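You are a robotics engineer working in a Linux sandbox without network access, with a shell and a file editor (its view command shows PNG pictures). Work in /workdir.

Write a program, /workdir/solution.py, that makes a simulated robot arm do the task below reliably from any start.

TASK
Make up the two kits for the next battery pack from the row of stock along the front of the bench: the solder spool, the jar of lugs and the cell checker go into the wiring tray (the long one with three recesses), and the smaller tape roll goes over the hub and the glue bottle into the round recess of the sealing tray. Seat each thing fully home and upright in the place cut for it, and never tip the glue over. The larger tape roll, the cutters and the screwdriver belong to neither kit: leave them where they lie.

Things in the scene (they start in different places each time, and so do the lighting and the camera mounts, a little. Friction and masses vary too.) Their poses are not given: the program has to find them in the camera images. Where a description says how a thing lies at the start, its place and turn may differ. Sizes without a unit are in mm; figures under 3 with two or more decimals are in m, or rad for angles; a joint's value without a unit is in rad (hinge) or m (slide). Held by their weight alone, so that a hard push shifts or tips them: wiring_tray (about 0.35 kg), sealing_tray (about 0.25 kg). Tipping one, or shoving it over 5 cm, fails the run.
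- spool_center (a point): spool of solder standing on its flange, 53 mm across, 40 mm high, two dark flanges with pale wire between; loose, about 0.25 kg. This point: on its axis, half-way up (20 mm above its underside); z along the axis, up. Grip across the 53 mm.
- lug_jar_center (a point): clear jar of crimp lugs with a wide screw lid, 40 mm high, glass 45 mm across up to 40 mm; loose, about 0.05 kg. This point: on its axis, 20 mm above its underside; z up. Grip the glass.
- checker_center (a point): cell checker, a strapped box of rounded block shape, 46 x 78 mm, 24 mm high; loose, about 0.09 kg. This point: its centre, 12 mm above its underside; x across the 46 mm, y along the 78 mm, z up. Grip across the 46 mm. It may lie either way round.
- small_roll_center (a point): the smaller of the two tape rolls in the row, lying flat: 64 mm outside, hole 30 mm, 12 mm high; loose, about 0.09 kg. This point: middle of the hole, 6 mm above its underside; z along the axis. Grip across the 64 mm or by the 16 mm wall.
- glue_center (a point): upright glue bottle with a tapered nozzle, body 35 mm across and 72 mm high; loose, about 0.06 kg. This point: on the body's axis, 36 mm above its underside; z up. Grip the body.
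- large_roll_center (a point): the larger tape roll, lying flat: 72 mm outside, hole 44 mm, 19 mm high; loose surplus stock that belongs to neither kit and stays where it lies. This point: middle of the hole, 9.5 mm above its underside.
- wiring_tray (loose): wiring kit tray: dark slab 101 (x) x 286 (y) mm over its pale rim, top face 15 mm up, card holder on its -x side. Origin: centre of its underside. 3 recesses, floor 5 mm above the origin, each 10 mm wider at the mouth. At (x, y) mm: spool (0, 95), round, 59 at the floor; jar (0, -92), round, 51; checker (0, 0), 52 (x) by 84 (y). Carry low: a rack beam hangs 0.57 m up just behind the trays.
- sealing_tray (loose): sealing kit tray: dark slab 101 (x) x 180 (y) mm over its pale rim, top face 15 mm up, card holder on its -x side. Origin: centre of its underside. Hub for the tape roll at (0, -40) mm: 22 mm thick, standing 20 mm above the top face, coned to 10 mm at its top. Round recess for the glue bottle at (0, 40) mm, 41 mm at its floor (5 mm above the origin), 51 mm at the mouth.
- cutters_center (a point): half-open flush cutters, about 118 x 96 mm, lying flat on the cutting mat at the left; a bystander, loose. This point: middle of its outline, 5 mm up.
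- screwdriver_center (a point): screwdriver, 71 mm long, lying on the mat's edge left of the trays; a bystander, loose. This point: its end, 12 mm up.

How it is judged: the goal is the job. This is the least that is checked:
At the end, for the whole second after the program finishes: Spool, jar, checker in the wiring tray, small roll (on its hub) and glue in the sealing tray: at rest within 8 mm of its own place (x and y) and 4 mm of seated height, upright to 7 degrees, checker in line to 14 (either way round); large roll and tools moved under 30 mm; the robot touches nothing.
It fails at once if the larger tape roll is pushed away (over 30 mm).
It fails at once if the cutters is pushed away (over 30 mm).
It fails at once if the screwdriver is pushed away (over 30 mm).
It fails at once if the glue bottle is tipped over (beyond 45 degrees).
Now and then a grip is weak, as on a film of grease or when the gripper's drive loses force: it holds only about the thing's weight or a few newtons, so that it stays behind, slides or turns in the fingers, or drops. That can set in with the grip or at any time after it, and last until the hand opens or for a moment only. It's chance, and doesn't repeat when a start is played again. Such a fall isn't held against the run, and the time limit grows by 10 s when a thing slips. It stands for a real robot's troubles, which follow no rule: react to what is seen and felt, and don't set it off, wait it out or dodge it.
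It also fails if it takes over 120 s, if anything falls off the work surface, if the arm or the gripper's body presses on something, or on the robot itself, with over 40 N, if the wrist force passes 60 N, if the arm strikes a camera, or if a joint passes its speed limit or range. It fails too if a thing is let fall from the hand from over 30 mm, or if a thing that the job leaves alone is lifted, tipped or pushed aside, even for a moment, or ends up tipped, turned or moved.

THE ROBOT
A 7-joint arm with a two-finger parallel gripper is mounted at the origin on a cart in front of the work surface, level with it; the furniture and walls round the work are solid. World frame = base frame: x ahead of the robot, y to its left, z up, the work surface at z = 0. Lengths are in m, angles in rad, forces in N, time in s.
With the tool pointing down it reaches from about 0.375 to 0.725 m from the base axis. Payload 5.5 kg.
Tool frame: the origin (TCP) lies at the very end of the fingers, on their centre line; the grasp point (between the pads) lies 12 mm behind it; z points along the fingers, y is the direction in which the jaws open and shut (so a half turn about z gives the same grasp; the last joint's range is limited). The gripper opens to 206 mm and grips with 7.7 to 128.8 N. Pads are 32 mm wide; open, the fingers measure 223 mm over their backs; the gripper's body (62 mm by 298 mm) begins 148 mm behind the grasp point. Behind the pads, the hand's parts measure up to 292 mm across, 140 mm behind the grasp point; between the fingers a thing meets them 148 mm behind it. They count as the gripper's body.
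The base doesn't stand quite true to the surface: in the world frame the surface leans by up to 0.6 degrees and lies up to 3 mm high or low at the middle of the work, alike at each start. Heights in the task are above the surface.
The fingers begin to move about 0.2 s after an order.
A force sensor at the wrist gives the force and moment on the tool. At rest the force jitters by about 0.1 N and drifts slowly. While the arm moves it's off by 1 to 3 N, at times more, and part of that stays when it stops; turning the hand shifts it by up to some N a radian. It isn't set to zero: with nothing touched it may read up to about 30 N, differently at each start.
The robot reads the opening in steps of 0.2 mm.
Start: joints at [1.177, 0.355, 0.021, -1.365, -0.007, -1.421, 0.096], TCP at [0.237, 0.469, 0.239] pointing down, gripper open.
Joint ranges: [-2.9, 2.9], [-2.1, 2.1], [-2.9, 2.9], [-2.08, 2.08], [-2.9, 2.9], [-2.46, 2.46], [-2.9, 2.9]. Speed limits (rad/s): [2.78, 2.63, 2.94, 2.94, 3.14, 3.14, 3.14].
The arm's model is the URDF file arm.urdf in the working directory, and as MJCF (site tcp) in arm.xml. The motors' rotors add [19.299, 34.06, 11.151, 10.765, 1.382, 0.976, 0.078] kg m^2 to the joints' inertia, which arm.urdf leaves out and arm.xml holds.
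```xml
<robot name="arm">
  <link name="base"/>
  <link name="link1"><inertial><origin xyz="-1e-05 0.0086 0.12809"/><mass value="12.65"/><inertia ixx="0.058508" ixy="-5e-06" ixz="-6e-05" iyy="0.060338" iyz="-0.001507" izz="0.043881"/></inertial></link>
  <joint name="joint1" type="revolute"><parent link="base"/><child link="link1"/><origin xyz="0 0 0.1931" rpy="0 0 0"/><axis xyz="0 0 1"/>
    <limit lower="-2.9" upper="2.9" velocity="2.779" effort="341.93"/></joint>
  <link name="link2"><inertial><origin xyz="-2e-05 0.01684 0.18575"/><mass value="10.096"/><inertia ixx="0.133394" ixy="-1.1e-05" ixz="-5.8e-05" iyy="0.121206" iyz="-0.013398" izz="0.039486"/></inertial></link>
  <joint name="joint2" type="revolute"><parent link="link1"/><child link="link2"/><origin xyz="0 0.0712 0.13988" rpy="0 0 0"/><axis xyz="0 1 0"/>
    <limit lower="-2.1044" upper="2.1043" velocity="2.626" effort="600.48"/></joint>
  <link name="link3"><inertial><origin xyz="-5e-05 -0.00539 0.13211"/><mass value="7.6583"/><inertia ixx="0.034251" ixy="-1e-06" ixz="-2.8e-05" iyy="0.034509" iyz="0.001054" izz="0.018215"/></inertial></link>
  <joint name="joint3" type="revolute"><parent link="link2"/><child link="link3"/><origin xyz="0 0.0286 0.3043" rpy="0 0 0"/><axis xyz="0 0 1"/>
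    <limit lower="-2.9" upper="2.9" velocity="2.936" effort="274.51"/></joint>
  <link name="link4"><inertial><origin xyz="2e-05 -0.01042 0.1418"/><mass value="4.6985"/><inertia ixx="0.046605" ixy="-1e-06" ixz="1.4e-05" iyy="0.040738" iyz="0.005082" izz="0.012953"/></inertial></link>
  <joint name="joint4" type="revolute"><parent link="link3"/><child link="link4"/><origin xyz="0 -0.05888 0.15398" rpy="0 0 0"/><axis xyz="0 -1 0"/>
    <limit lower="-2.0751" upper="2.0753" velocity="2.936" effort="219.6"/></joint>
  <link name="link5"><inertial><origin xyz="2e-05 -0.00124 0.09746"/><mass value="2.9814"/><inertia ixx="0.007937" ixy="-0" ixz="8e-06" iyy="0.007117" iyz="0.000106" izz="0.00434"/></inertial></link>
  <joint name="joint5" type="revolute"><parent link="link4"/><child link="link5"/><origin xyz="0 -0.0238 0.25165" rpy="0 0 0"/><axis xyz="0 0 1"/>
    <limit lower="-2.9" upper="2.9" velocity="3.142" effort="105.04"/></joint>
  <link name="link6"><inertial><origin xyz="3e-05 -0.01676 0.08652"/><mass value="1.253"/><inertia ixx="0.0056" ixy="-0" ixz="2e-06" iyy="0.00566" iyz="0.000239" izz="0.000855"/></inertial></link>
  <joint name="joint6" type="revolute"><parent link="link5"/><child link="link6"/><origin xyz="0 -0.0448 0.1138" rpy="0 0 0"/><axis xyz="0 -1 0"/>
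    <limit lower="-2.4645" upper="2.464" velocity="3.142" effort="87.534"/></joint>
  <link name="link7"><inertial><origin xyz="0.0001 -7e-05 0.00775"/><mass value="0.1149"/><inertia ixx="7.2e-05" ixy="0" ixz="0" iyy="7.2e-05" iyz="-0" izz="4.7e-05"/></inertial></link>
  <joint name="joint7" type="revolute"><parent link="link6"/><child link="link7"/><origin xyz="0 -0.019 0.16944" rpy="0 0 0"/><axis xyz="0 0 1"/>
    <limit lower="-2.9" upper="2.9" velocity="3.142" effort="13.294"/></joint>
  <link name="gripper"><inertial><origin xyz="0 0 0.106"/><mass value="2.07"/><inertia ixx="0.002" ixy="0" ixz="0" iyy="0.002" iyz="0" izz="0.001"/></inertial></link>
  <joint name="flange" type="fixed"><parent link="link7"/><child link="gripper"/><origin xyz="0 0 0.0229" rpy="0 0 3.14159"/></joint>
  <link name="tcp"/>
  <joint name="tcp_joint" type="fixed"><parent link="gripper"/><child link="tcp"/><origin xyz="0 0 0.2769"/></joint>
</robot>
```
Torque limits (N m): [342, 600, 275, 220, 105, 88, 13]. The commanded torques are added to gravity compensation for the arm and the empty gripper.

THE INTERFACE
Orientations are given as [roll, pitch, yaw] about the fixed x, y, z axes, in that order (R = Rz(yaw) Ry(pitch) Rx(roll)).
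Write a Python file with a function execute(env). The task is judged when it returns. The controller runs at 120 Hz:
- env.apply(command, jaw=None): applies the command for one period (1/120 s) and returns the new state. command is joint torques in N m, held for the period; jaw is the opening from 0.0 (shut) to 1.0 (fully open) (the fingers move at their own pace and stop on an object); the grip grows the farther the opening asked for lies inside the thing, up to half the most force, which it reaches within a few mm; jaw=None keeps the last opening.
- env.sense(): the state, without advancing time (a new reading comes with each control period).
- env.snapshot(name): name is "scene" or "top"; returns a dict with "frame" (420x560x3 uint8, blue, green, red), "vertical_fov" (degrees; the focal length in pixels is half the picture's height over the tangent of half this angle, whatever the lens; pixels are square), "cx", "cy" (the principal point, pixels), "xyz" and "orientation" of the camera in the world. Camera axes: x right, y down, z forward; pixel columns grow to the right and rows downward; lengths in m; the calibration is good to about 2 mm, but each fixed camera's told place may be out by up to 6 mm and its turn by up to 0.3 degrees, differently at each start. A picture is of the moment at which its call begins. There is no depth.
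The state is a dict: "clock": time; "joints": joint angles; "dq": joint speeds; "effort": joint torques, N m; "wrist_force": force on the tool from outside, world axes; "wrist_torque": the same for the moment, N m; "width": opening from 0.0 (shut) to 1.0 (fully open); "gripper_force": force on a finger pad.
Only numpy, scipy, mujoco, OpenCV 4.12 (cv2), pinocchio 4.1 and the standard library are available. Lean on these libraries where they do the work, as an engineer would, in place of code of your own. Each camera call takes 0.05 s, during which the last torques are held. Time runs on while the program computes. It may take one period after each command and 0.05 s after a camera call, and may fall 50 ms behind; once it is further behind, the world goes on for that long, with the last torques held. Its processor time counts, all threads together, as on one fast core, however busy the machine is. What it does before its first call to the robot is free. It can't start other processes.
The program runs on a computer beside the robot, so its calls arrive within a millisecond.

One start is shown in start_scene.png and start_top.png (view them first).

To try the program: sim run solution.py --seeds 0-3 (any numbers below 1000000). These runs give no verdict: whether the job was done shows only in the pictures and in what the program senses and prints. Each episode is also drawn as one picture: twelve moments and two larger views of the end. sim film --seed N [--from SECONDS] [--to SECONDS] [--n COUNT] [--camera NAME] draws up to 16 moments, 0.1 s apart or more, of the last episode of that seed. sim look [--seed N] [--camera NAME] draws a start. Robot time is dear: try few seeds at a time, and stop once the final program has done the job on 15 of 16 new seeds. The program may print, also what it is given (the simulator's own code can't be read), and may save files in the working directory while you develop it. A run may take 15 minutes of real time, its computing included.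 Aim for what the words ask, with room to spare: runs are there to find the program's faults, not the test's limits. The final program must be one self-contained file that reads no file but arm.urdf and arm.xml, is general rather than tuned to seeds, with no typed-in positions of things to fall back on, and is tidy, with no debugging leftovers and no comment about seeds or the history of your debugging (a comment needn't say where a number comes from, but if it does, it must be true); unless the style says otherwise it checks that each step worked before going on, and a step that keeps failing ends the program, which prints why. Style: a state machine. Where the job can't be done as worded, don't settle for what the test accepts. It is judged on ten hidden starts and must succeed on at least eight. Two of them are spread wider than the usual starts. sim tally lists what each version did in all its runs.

View /workdir/start_scene.png

View /workdir/start_top.png

```bash
cd /workdir; ls -la; cat arm.xml; sim --help; nproc
```

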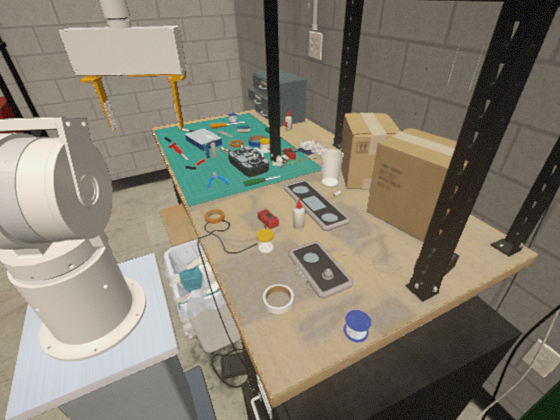

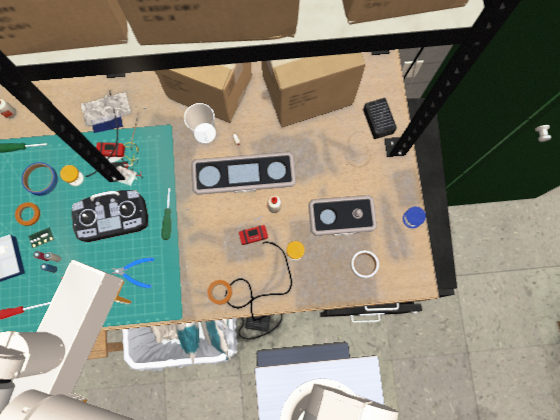

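```text
total 776
drwxr-xr-x  3 agent agent   4096 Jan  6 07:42 .
drwxr-xr-x 23 root  root    4096 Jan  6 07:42 ..
-rw-r--r--  1 agent agent   3490 Jan  1  1970 arm.urdf
-rw-r--r--  1 agent agent   2423 Jan  1  1970 arm.xml
drwxr-xr-x  2 agent agent   4096 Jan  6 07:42 pics
-rw-r--r--  1 agent agent 415183 Jan  1  1970 start_scene.png
-rw-r--r--  1 agent agent 354586 Jan  1  1970 start_top.png
<mujoco model="arm">
  <compiler angle="radian" eulerseq="XYZ"/>
  <worldbody>
    <body name="link1" pos="0 0 0.1931" euler="0 0 0">
      <joint name="joint1" axis="0 0 1" range="-2.9 2.9" armature="19.3"/>
      <inertial pos="-1e-05 0.0086 0.12809" mass="12.65" fullinertia="0.058508 0.060338 0.043881 -5e-06 -6e-05 -0.001507"/>
      <body name="link2" pos="0 0.0712 0.13988" euler="0 0 0">
        <joint name="joint2" axis="0 1 0" range="-2.1044 2.1043" armature="34.1"/>
        <inertial pos="-2e-05 0.01684 0.18575" mass="10.096" fullinertia="0.133394 0.121206 0.039486 -1.1e-05 -5.8e-05 -0.013398"/>
        <body name="link3" pos="0 0.0286 0.3043" euler="0 0 0">
          <joint name="joint3" axis="0 0 1" range="-2.9 2.9" armature="11.2"/>
          <inertial pos="-5e-05 -0.00539 0.13211" mass="7.6583" fullinertia="0.034251 0.034509 0.018215 -1e-06 -2.8e-05 0.001054"/>
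          <body name="link4" pos="0 -0.05888 0.15398" euler="0 0 0">
            <joint name="joint4" axis="0 -1 0" range="-2.0751 2.0753" armature="10.8"/>
            <inertial pos="2e-05 -0.01042 0.1418" mass="4.6985" fullinertia="0.046605 0.040738 0.012953 -1e-06 1.4e-05 0.005082"/>
            <body name="link5" pos="0 -0.0238 0.25165" euler="0 0 0">
              <joint name="joint5" axis="0 0 1" range="-2.9 2.9" armature="1.38"/>
              <inertial pos="2e-05 -0.00124 0.09746" mass="2.9814" fullinertia="0.007937 0.007117 0.00434 -0 8e-06 0.000106"/>
              <body name="link6" pos="0 -0.0448 0.1138" euler="0 0 0">
                <joint name="joint6" axis="0 -1 0" range="-2.4645 2.464" armature="0.976"/>
                <inertial pos="3e-05 -0.01676 0.08652" mass="1.253" fullinertia="0.0056 0.00566 0.000855 -0 2e-06 0.000239"/>
                <body name="link7" pos="0 -0.019 0.16944" euler="0 0 0">
                  <joint name="joint7" axis="0 0 1" range="-2.9 2.9" armature="0.0776"/>
                  <inertial pos="0.0001 -7e-05 0.00775" mass="0.1149" fullinertia="7.2e-05 7.2e-05 4.7e-05 0 0 -0"/>
                  <body name="gripper" pos="0 0 0.0229" euler="0 0 3.14159">
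                    <inertial pos="0 0 0.106" mass="2.07" diaginertia="0.002 0.002 0.001"/>
                    <site name="tcp" pos="0 0 0.2769"/>
                  </body>
                </body>
              </body>
            </body>
          </body>
        </body>
      </body>
    </body>
  </worldbody>
</mujoco>usage: sim [-h] {run,look,film,tally} ...

positional arguments:
  {run,look,film,tally}

options:
  -h, --help            show this help message and exit
4
```

```bash
cd /workdir; sim run --help; sim look --help; sim film --help; for s in 0 1 2; do sim look --seed $s; done; ls pics
```

```text
usage: sim run [-h] [--seeds SEEDS] [--film] program

positional arguments:
  program

options:
  -h, --help     show this help message and exit
  --seeds SEEDS
  --film
usage: sim look [-h] [--seed SEED] [--camera CAMERA]

options:
  -h, --help       show this help message and exit
  --seed SEED
  --camera CAMERA
usage: sim film [-h] [--seed SEED] [--from START] [--to STOP] [--n N]
                [--camera CAMERA]

options:
  -h, --help       show this help message and exit
  --seed SEED
  --from START
  --to STOP
  --n N
  --camera CAMERA
picture: /workdir/pics/look_1.png
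picture: /workdir/pics/look_2.png
picture: /workdir/pics/look_3.png
look_1.png
look_2.png
look_3.png
```

View /workdir/pics/look_1.png

View /workdir/pics/look_2.png

View /workdir/pics/look_3.png

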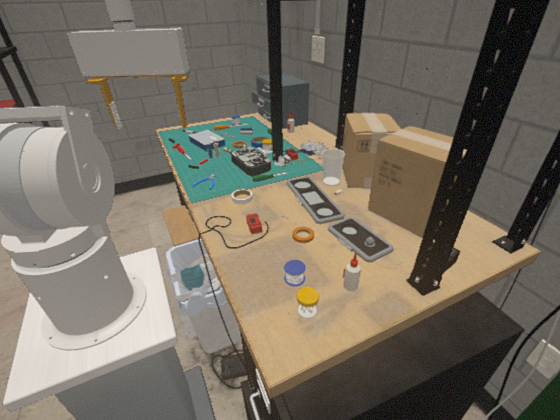

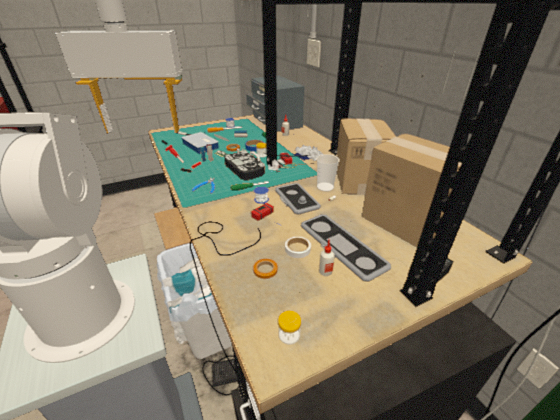

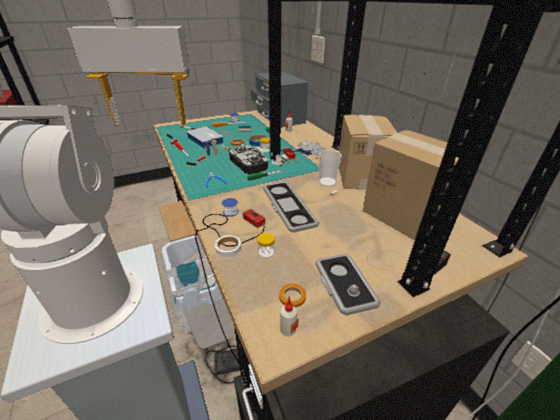

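```bash
cd /workdir; mkdir -p data; cat > cap.py <<'E'
import pickle, time, numpy as np, os, glob
def execute(env):
    s=env.sense()
    d={'s':s}
    for n in ('top','scene'):
        d[n]=env.snapshot(n)
    d['top2']=env.snapshot('top')
    d['s2']=env.sense()
    k=len(glob.glob('/workdir/data/*.pkl'))
    import hashlib
    h=hashlib.md5(np.asarray(d['top']['xyz']).tobytes()).hexdigest()[:6]
    pickle.dump(d,open(f'/workdir/data/{h}.pkl','wb'))
    print(h,s,{n:{k:v for k,v in d[n].items() if k!='frame'} for n in ('top','scene')})
E
time sim run cap.py --seeds 0-3; ls data pics
```

```text
seed 0: ran (1.45 s)
  peaks (forces smoothed over 0.04 s; joint_speed as a share of its limit): {'wrist_N': 0.04, 'joint_speed': 0.0}
  printed:
    119087 {'clock': 0.0, 'joints': array([ 1.17749715,  0.35516937,  0.02127299, -1.3659257 , -0.00733144,
           -1.42151736,  0.09551225]), 'dq': array([-1.53302849e-03, -6.35574237e-04, -1.26387421e-03, -4.99617369e-05,
            7.18390060e-04,  2.34855940e-03,  2.32064028e-04]), 'effort': array([-3.58822931e-01, -6.40052049e+01, -3.76403285e+00,  2.88205183e+01,
           -2.17928457e+00,  8.07975962e-03,  1.07677105e-02]), 'wrist_force': array([  4.0421428 ,   7.55251855, -12.63665874]), 'wrist_torque': array([ 0.17120334, -0.23021373, -0.08601434]), 'gripper_force': 0.0, 'width': 0.9997227626459144} {'top': {'vertical_fov': 44.58201699811865, 'cx': 273.9264734088025, 'cy': 215.68339741860288, 'xyz': array([0.2589179 , 0.10803344, 1.34221684]), 'orientation': array([-2.93075427e+00,  6.28947072e-04, -1.57499887e+00])}, 'scene': {'vertical_fov': 68.45892754623549, 'cx': 279.85912017216083, 'cy': 212.28249906354952, 'xyz': array([ 0.1904903 , -0.60792033,  0.57627694]), 'orientation': array([-2.17258825,  0.03232013, -0.45452154])}}
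seed 1: ran (1.45 s)
  peaks (forces smoothed over 0.04 s; joint_speed as a share of its limit): {'wrist_N': 0.04, 'joint_speed': 0.0}
  printed:
    44d6b8 {'clock': 0.0, 'joints': array([ 1.1775051 ,  0.35517666,  0.0212619 , -1.36593362, -0.0073292 ,
           -1.42149632,  0.09549653]), 'dq': array([-1.31032572e-03, -6.99889371e-05,  1.64171597e-03,  1.26753693e-03,
            9.09559619e-04,  1.19255815e-03,  6.68379348e-04]), 'effort': array([-3.57266474e-01, -6.39936234e+01, -3.75846520e+00,  2.88343048e+01,
           -2.16896790e+00,  1.25278720e-02,  1.05863752e-02]), 'wrist_force': array([ 1.06488709, -7.35438354, -3.26269779]), 'wrist_torque': array([-0.07130997,  0.01840154, -0.09325485]), 'gripper_force': 0.0, 'width': 0.9997227626459144} {'top': {'vertical_fov': 44.58201699811865, 'cx': 273.9264734088025, 'cy': 215.68339741860288, 'xyz': array([0.25867146, 0.09735059, 1.33771585]), 'orientation': array([-2.95515554e+00, -1.49700248e-03, -1.58975971e+00])}, 'scene': {'vertical_fov': 68.45892754623549, 'cx': 279.85912017216083, 'cy': 212.28249906354952, 'xyz': array([ 0.20667474, -0.58954005,  0.57889612]), 'orientation': array([-2.17142149,  0.00734124, -0.45900033])}}
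seed 2: ran (1.45 s)
  peaks (forces smoothed over 0.04 s; joint_speed as a share of its limit): {'wrist_N': 0.04, 'joint_speed': 0.0}
  printed:
    14b366 {'clock': 0.0, 'joints': array([ 1.17751581,  0.35517693,  0.02126701, -1.36592644, -0.00733785,
           -1.42148994,  0.09550183]), 'dq': array([ 0.00093928,  0.00053765,  0.00091008, -0.00116024,  0.00072156,
            0.00041548,  0.00019761]), 'effort': array([-3.59031866e-01, -6.40042539e+01, -3.77577469e+00,  2.88203919e+01,
           -2.17611169e+00,  8.86578042e-03, -1.75952683e-03]), 'wrist_force': array([ -0.30415598,  -2.67557702, -10.88551491]), 'wrist_torque': array([ 0.11277356,  0.14595408, -0.04131201]), 'gripper_force': 0.0, 'width': 0.9997227626459144} {'top': {'vertical_fov': 44.58201699811865, 'cx': 273.9264734088025, 'cy': 215.68339741860288, 'xyz': array([0.24508923, 0.08977621, 1.36664073]), 'orientation': array([-2.93616877,  0.00959681, -1.5953999 ])}, 'scene': {'vertical_fov': 68.45892754623549, 'cx': 279.85912017216083, 'cy': 212.28249906354952, 'xyz': array([ 0.18586876, -0.60823513,  0.58489201]), 'orientation': array([-2.18209532e+00,  9.69970161e-04, -4.47523011e-01])}}
seed 3: ran (1.45 s)
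  peaks (forces smoothed over 0.04 s; joint_speed as a share of its limit): {'wrist_N': 0.04, 'joint_speed': 0.0}
  printed:
    4ccc5d {'clock': 0.0, 'joints': array([ 1.17750809,  0.3551755 ,  0.02125907, -1.36592735, -0.00731849,
           -1.42150051,  0.09550433]), 'dq': array([ 1.44320715e-04,  8.38218951e-04, -3.03141162e-04, -8.05646906e-04,
           -1.62797210e-05, -8.90085029e-04, -9.90682228e-07]), 'effort': array([-3.47273611e-01, -6.39993082e+01, -3.76972810e+00,  2.88098151e+01,
           -2.17641279e+00,  1.55879812e-02,  1.30034865e-02]), 'wrist_force': array([3.61175676, 0.0946589 , 0.55054795]), 'wrist_torque': array([ 0.00079525, -0.05453225, -0.03106349]), 'gripper_force': 0.0, 'width': 0.9997227626459144} {'top': {'vertical_fov': 44.58201699811865, 'cx': 273.9264734088025, 'cy': 215.68339741860288, 'xyz': array([0.26031369, 0.08935892, 1.36148001]), 'orientation': array([-2.94835252,  0.00697717, -1.58308907])}, 'scene': {'vertical_fov': 68.45892754623549, 'cx': 279.85912017216083, 'cy': 212.28249906354952, 'xyz': array([ 0.19544319, -0.59656632,  0.58912787]), 'orientation': array([-2.16997459, -0.01711964, -0.41697543])}}
4 run
data:
119087.pkl
14b366.pkl
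44d6b8.pkl
4ccc5d.pkl

pics:
look_1.png
look_2.png
look_3.png

real	0m5.409s
user	0m0.028s
sys	0m0.005s
```

```bash
cd /workdir; sim run cap.py --seeds 4-23 | grep -A0 -E '^seed|^    [0-9a-f]{6} ' | cut -c1-12 | paste - - | tee data/idx.txt
cat > common.py <<'E'
import pickle,numpy as np,cv2
from scipy.spatial.transform import Rotation as Rot
H={0:'119087',1:'44d6b8',2:'14b366',3:'4ccc5d'}
for l in open('data/idx.txt'):
    p=l.split(); H[int(p[1].strip(':'))]=p[-1] if len(p[-1])==6 else p[-2]
def load(s): return pickle.load(open(f'data/{H[s]}.pkl','rb'))
def proj(c,P):
    R=Rot.from_euler('xyz',c['orientation']).as_matrix(); f=210/np.tan(np.radians(c['vertical_fov'])/2)
    p=(P-c['xyz'])@R
    return np.stack([f*p[...,0]/p[...,2]+c['cx'],f*p[...,1]/p[...,2]+c['cy']],-1)
def ortho(c,z=0,res=0.001,x=(0.25,0.9),y=(-0.55,0.55)):
    X,Y=np.meshgrid(np.arange(x[1],x[0],-res),np.arange(y[1],y[0],-res),indexing='ij')
    uv=proj(c,np.stack([X,Y,X*0+z],-1)).astype(np.float32)
    return cv2.remap(c['frame'],uv[...,0],uv[...,1],cv2.INTER_CUBIC)
E
python3 -c "
from common import *
print(H)
d=load(0)
cv2.imwrite('pics/a.png',cv2.resize(d['top']['frame'][110:350,130:470],None,fx=4.5,fy=4.5,interpolation=cv2.INTER_NEAREST))
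cv2.imwrite('pics/b.png',cv2.resize(d['scene']['frame'][150:360,160:440],None,fx=5,fy=5,interpolation=cv2.INTER_NEAREST))
print(np.std(d['top']['frame'].astype(float)-d['top2']['frame']))
"
```

View /workdir/pics/a.png

View /workdir/pics/b.png

```text
seed 4: ran 	--
    b2ed8b {	--
seed 5: ran 	--
    9af8ba {	--
seed 6: ran 	--
    df10ac {	--
seed 7: ran 	--
    79c299 {	--
seed 8: ran 	--
    412a32 {	--
seed 9: ran 	--
    c618e6 {	--
seed 10: ran	--
    944498 {	--
seed 11: ran	--
    f5000c {	--
seed 12: ran	--
    eaf2e1 {	--
seed 13: ran	--
    9282cc {	--
seed 14: ran	--
    20847c {	--
seed 15: ran	--
    55af65 {	--
seed 16: ran	--
    037e21 {	--
seed 17: ran	--
    acdf31 {	--
seed 18: ran	--
    04946f {	--
seed 19: ran	--
    f2b533 {	--
seed 20: ran	--
    f28e1c {	--
seed 21: ran	--
    65f7d2 {	--
seed 22: ran	--
    93b8b4 {	--
seed 23: ran	--
    ebf1a0 {	
Traceback (most recent call last):
  File "<string>", line 2, in <module>
    from common import *
  File "/workdir/common.py", line 5, in <module>
    p=l.split(); H[int(p[1].strip(':'))]=p[-1] if len(p[-1])==6 else p[-2]
                   ~~~^^^^^^^^^^^^^^^^^
ValueError: invalid literal for int() with base 10: '{'
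```

```text
The path /workdir/pics/a.png does not exist. Please provide a valid path.
```

```text
The path /workdir/pics/b.png does not exist. Please provide a valid path.
```

```bash
cd /workdir; python3 - <<'E'
import re
t=open('data/idx.txt').read()
h=re.findall(r'([0-9a-f]{6}) \{',t)
s=open('common.py').read().split('\n')
s[2]='H=dict(enumerate(%r))'%(['119087','44d6b8','14b366','4ccc5d']+h)
del s[3:5]
open('common.py','w').write('\n'.join(s))
E
python3 -c "
from common import *
d=load(0)
cv2.imwrite('pics/a.png',cv2.resize(d['top']['frame'][110:350,130:470],None,fx=4.5,fy=4.5,interpolation=cv2.INTER_NEAREST))
cv2.imwrite('pics/b.png',cv2.resize(d['scene']['frame'][150:360,160:440],None,fx=5,fy=5,interpolation=cv2.INTER_NEAREST))
print(np.std(d['top']['frame'].astype(float)-d['top2']['frame']))
for k in range(2):
  ims=[ortho(load(s)['top'],res=0.002) for s in range(12*k,12*k+12)]
  cv2.imwrite(f'pics/m{k}.png',np.vstack([np.hstack(ims[i:i+3]) for i in range(0,12,3)]))
"
```

View /workdir/pics/a.png

View /workdir/pics/b.png

View /workdir/pics/m0.png

View /workdir/pics/m1.png

```text
1.4843758187010463
```

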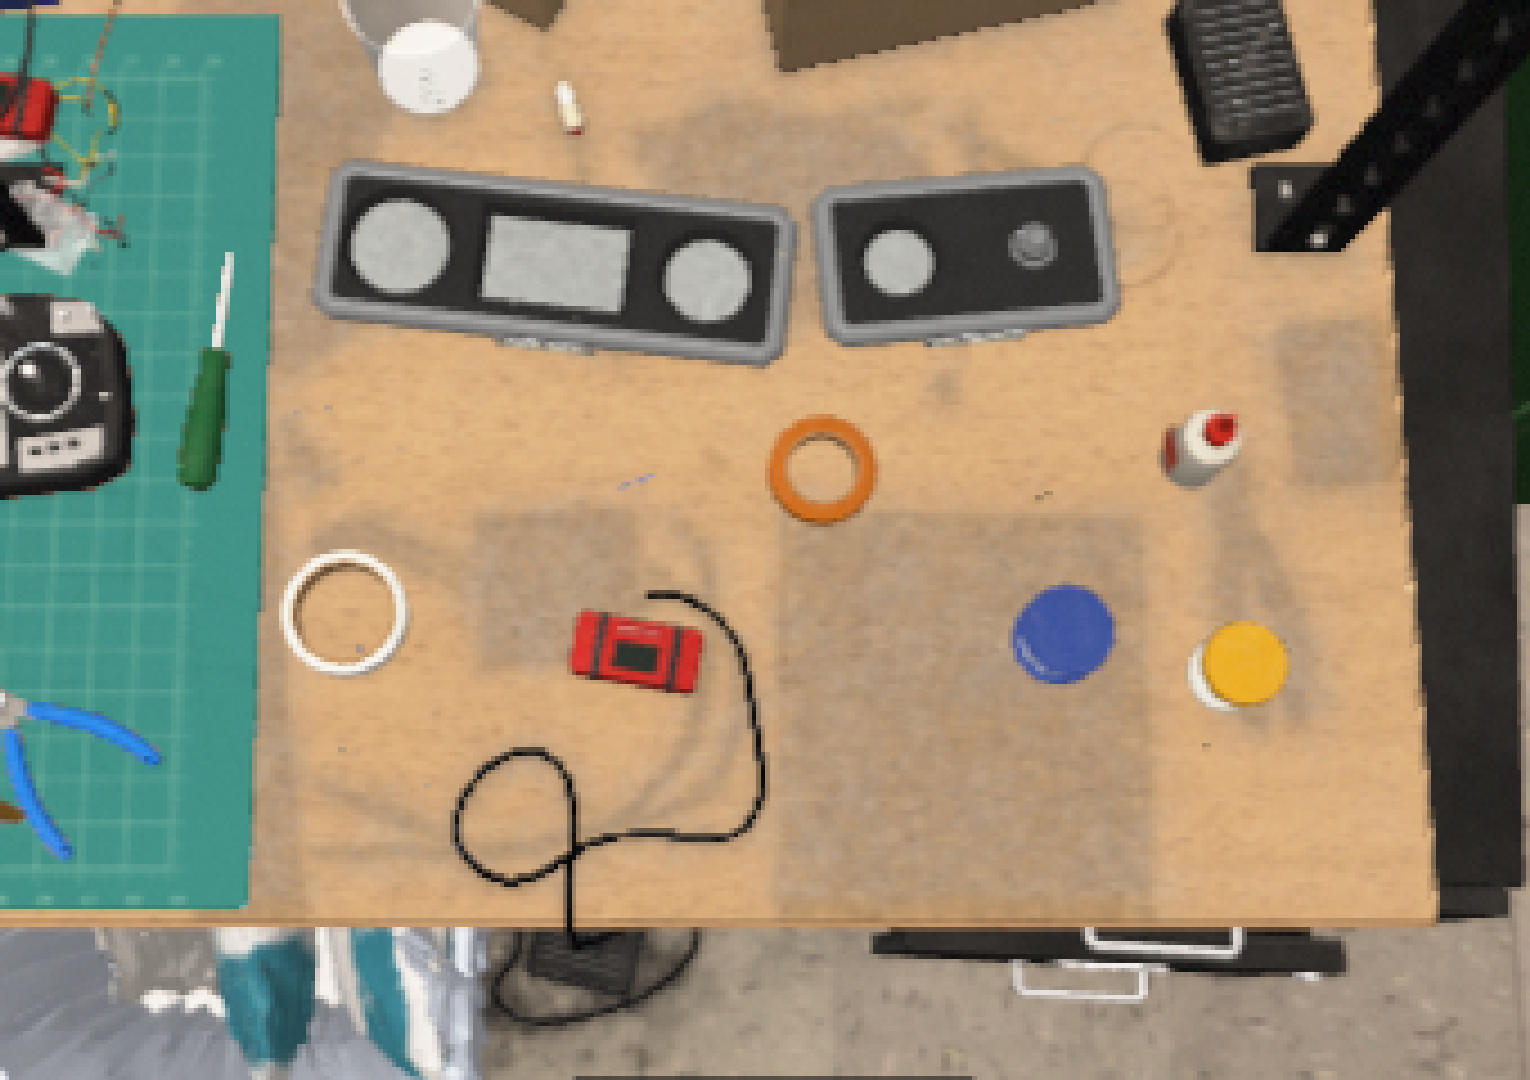

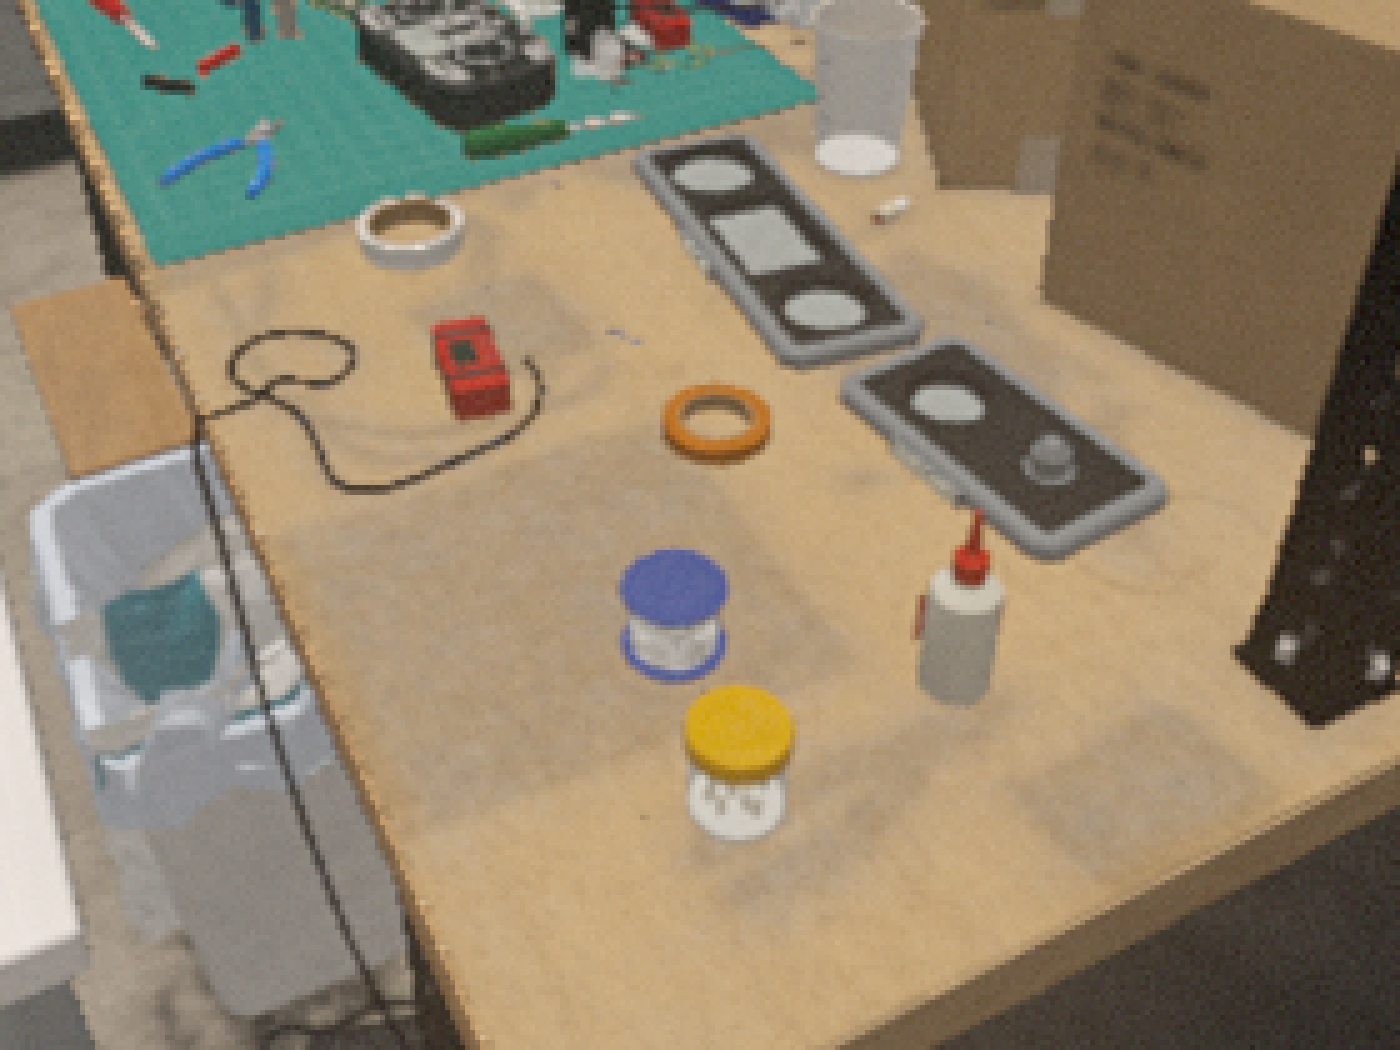

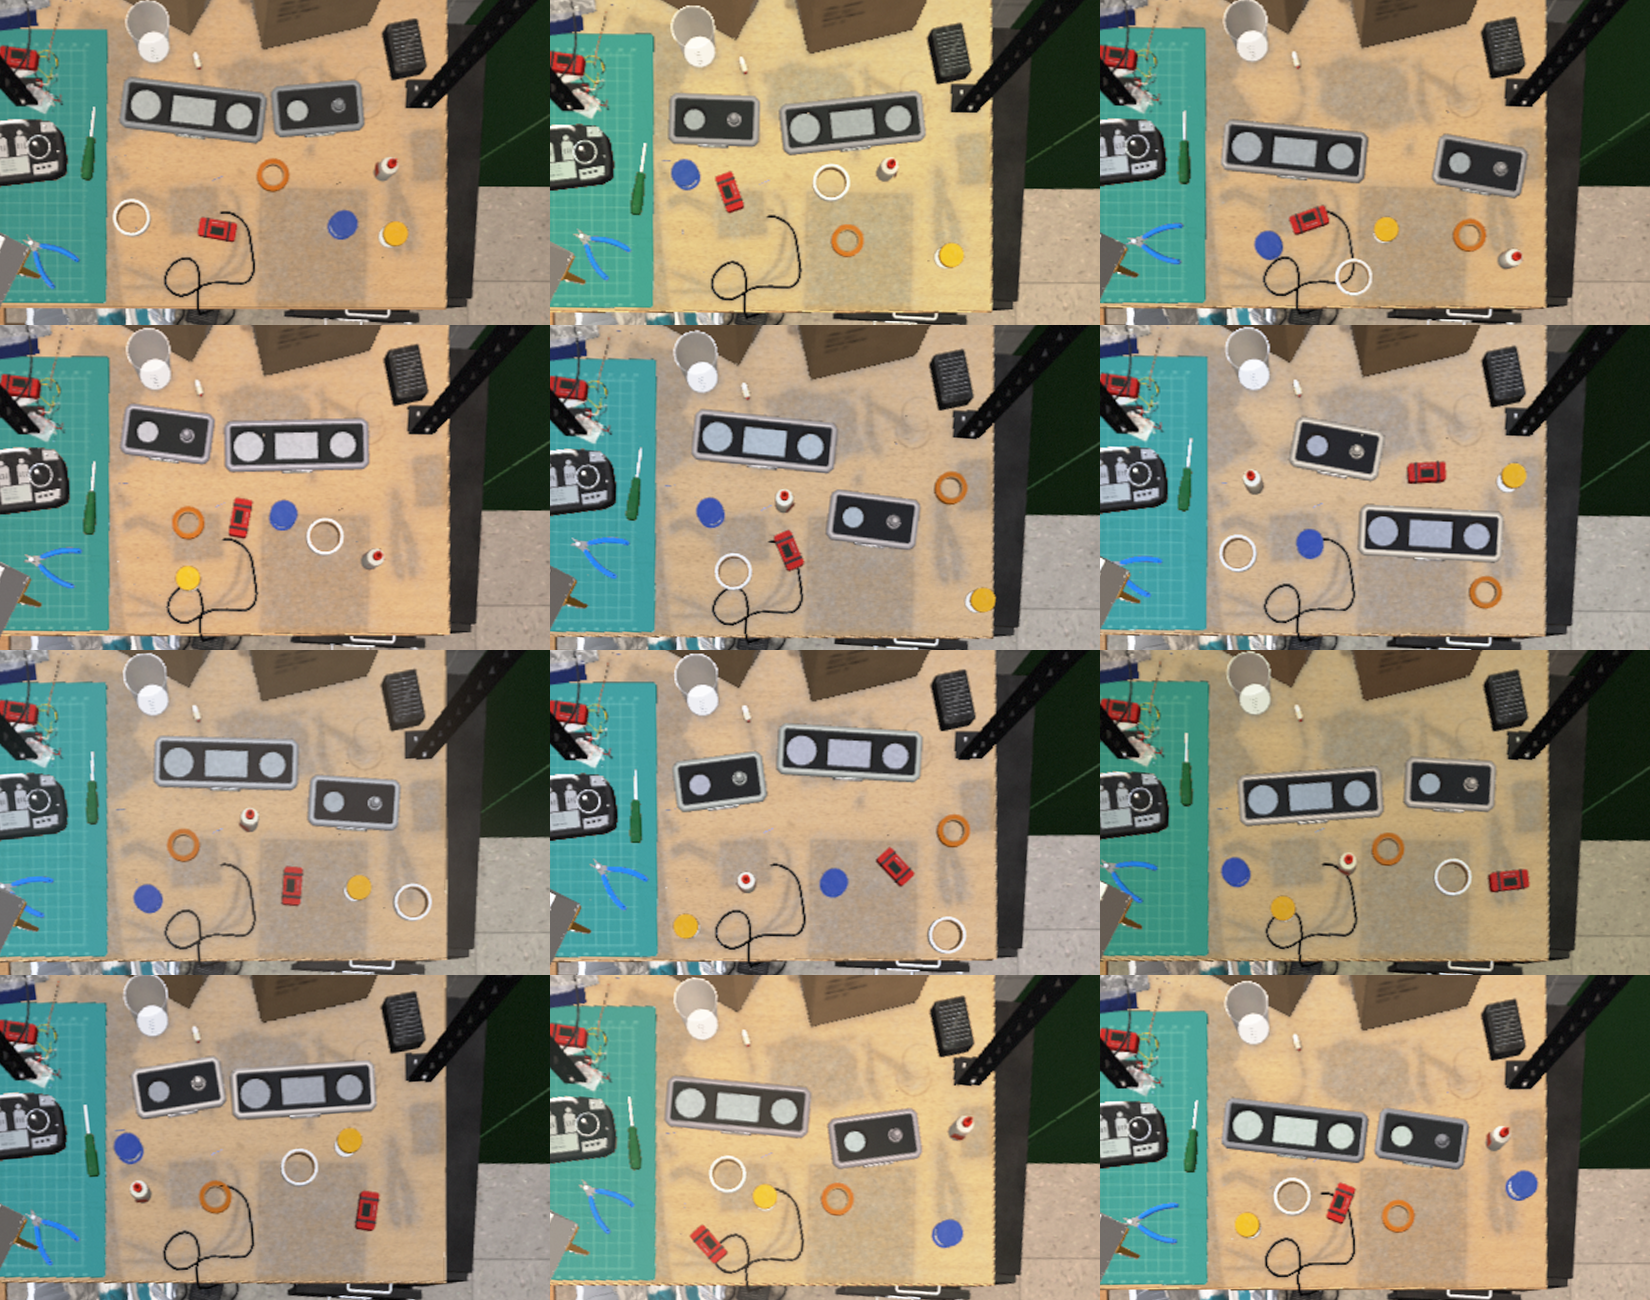

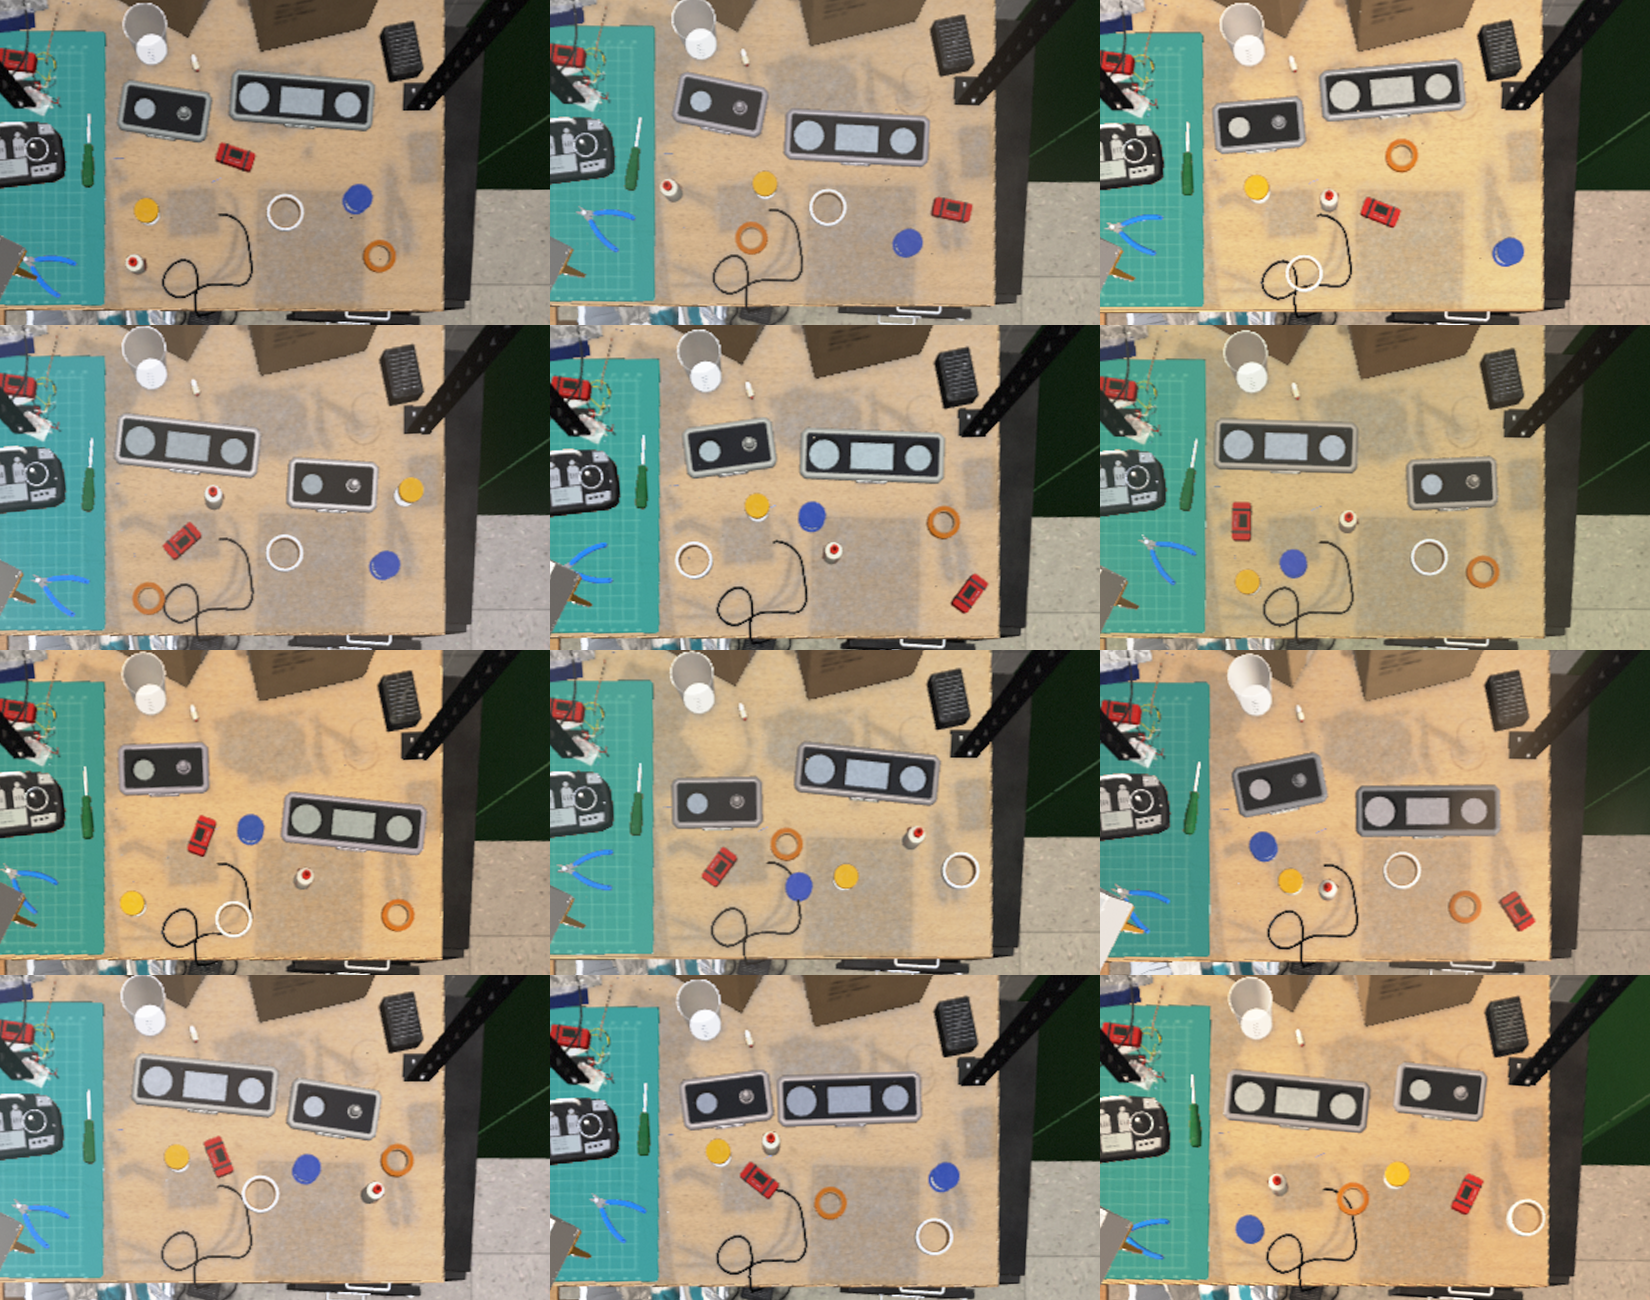

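```bash
cd /workdir; python3 -c "
from common import *
d=load(3)
for n in ('top','scene'):
  im=cv2.resize(d[n]['frame'],None,fx=3,fy=3,interpolation=cv2.INTER_CUBIC)
  im=(255*(im/255.)**0.65).astype(np.uint8)
  for u in range(0,560,20):
    cv2.line(im,(3*u+1,0),(3*u+1,8),(0,255,255)); cv2.putText(im,str(u),(3*u-10,22),0,0.4,(0,255,255))
  for u in range(0,420,20):
    cv2.line(im,(0,3*u+1),(8,3*u+1),(0,255,255)); cv2.putText(im,str(u),(10,3*u+5),0,0.4,(0,255,255))
  cv2.imwrite(f'pics/{n}.png',im)
"
```

View /workdir/pics/top.png

View /workdir/pics/scene.png

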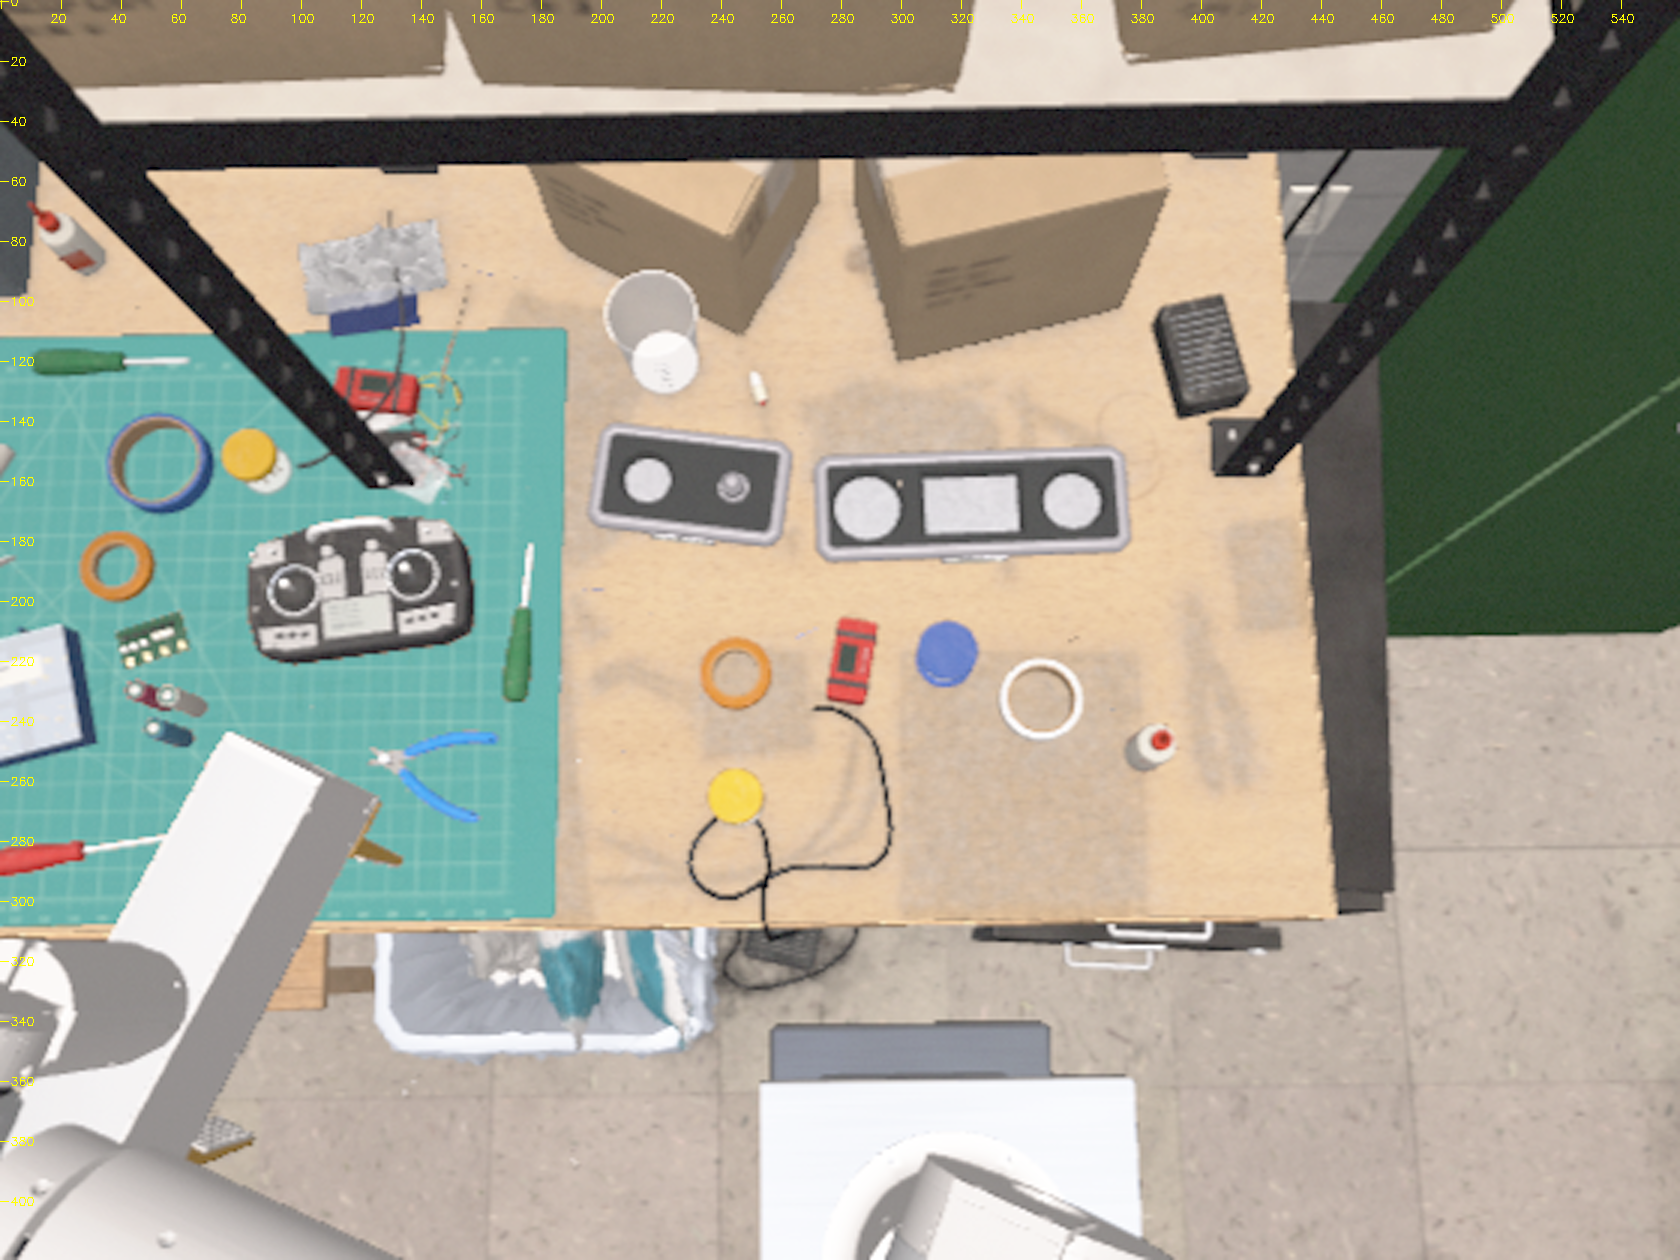

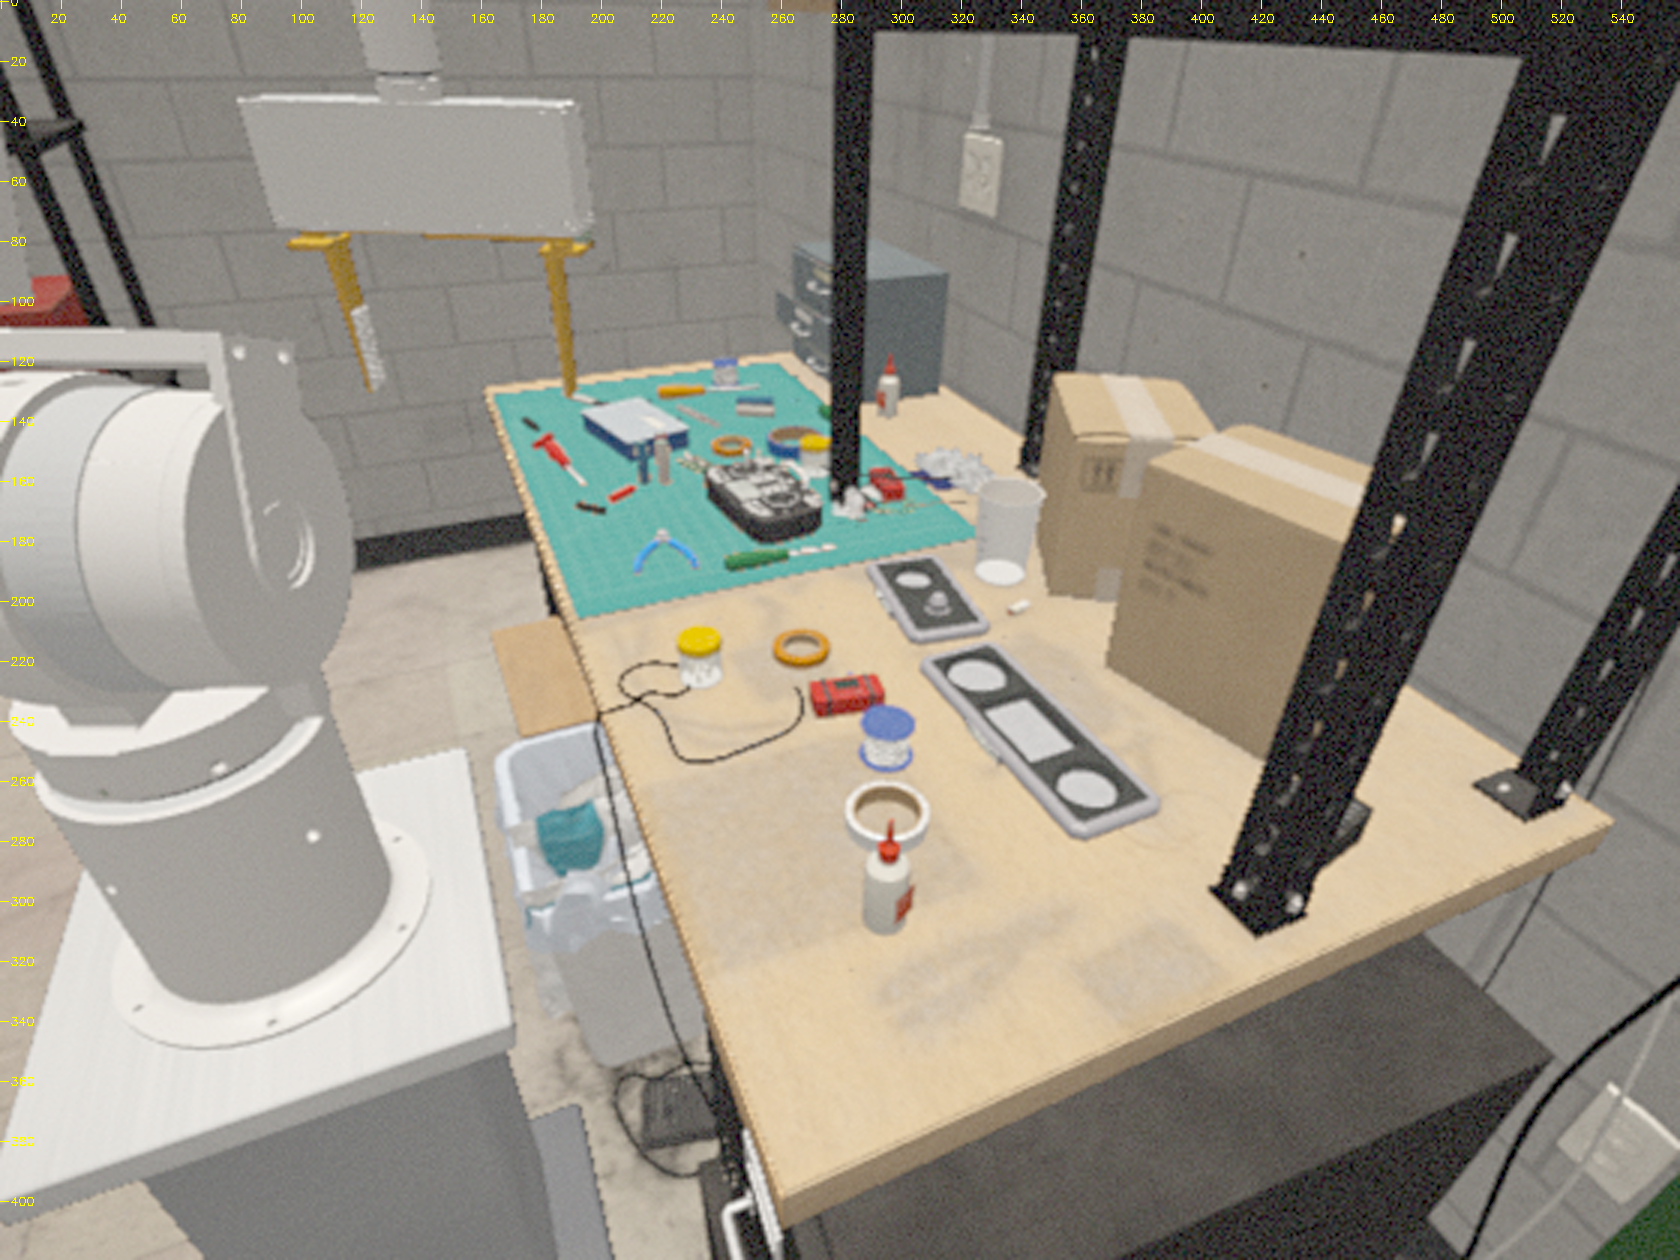

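```bash
cd /workdir; cat >> common.py <<'E'
def ray(c,uv):
    R=Rot.from_euler('xyz',c['orientation']).as_matrix(); f=210/np.tan(np.radians(c['vertical_fov'])/2)
    d=R@np.array([(uv[0]-c['cx'])/f,(uv[1]-c['cy'])/f,1]); return d/np.linalg.norm(d)
def hit(c,uv,z):
    d=ray(c,uv); return c['xyz']+d*(z-c['xyz'][2])/d[2]
def tri(d,a,b):
    A=np.zeros((3,3));B=np.zeros(3)
    for c,uv in((d['top'],a),(d['scene'],b)):
        r=ray(c,uv);M=np.eye(3)-np.outer(r,r);A+=M;B+=M@c['xyz']
    return np.linalg.solve(A,B)
E
python3 -c "
from common import *
np.set_printoptions(precision=3,suppress=True)
d=load(3);t=d['top'];s=d['scene']
p=lambda *a:(np.array(a)-1)/3
print('beam',hit(t,p(148,170),.57),hit(t,p(1468,148),.57),hit(t,p(800,160),.57))
print('beam tri',tri(d,p(148,170),p(875,30)),tri(d,p(1468,148),p(1520,58)))
print('post R',hit(t,p(1222,474),0),hit(t,p(1272,474),0),hit(t,p(1212,420),0))
print('post L',hit(t,p(365,487),0),hit(t,p(413,485),0))
print('boxR',hit(t,p(898,360),0),hit(t,p(1122,305),0),tri(d,p(905,247),p(1148,462)))
print('boxL',hit(t,p(742,335),0),hit(t,p(560,245),0),tri(d,p(725,237),p(1075,437)))
print('cup',hit(t,p(665,362),0),tri(d,p(651,314),p(1010,492)))
print('mat',hit(t,p(565,330),0),hit(t,p(555,915),0))
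print('table',hit(t,p(1338,915),0),hit(t,p(600,925),0),hit(t,p(1290,330),0))
print('glue tip',tri(d,p(1168,735),p(891,820)),'cap',tri(d,p(1161,740),p(889,846)))
print('jar',tri(d,p(735,795),p(699,637)),'spool',tri(d,p(947,651),p(888,720)))
print('rc',tri(d,p(470,630),p(775,515)))
"
python3 - <<'E'
import sys; sys.path.insert(0,'/workdir')
import os; os.chdir('/workdir')
from common import *
# straightness of beam edge and table edge
for s in (3,0):
  g=load(s)['top']['frame'].astype(float).mean(2)
  us=np.arange(60,470);vs=[]
  for u in us:
    col=g[20:75,u]; i=np.argmax(col<45); vs.append(20+i)
  print(np.polyfit((us-274)/200,vs,2))
E
```

```text
beam [0.694 0.468 0.57 ] [ 0.695 -0.271  0.57 ] [0.694 0.102 0.57 ]
beam tri [0.701 0.468 0.567] [ 0.689 -0.265  0.576]
post R [ 0.685 -0.274  0.   ] [ 0.685 -0.32   0.   ] [ 0.738 -0.268  0.   ]
post L [0.684 0.517 0.   ] [0.685 0.472 0.   ]
boxR [0.801 0.022 0.   ] [ 0.852 -0.191  0.   ] [0.797 0.027 0.24 ]
boxL [0.828 0.168 0.   ] [0.922 0.341 0.   ] [0.824 0.171 0.206]
cup [0.802 0.24  0.   ] [0.799 0.241 0.114]
mat [0.835 0.335 0.   ] [0.292 0.333 0.   ]
table [ 0.284 -0.35   0.   ] [0.283 0.293 0.   ] [ 0.825 -0.347  0.   ]
glue tip [ 0.427 -0.186  0.113] cap [ 0.427 -0.186  0.087]
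jar [0.389 0.172 0.055] spool [ 0.513 -0.013  0.046]
rc [0.546 0.4   0.055]
[-7.16937634e-03 -3.48155669e+00  3.73883725e+01]
[-1.03366994e-14  1.89143663e-14  3.80000000e+01]
```

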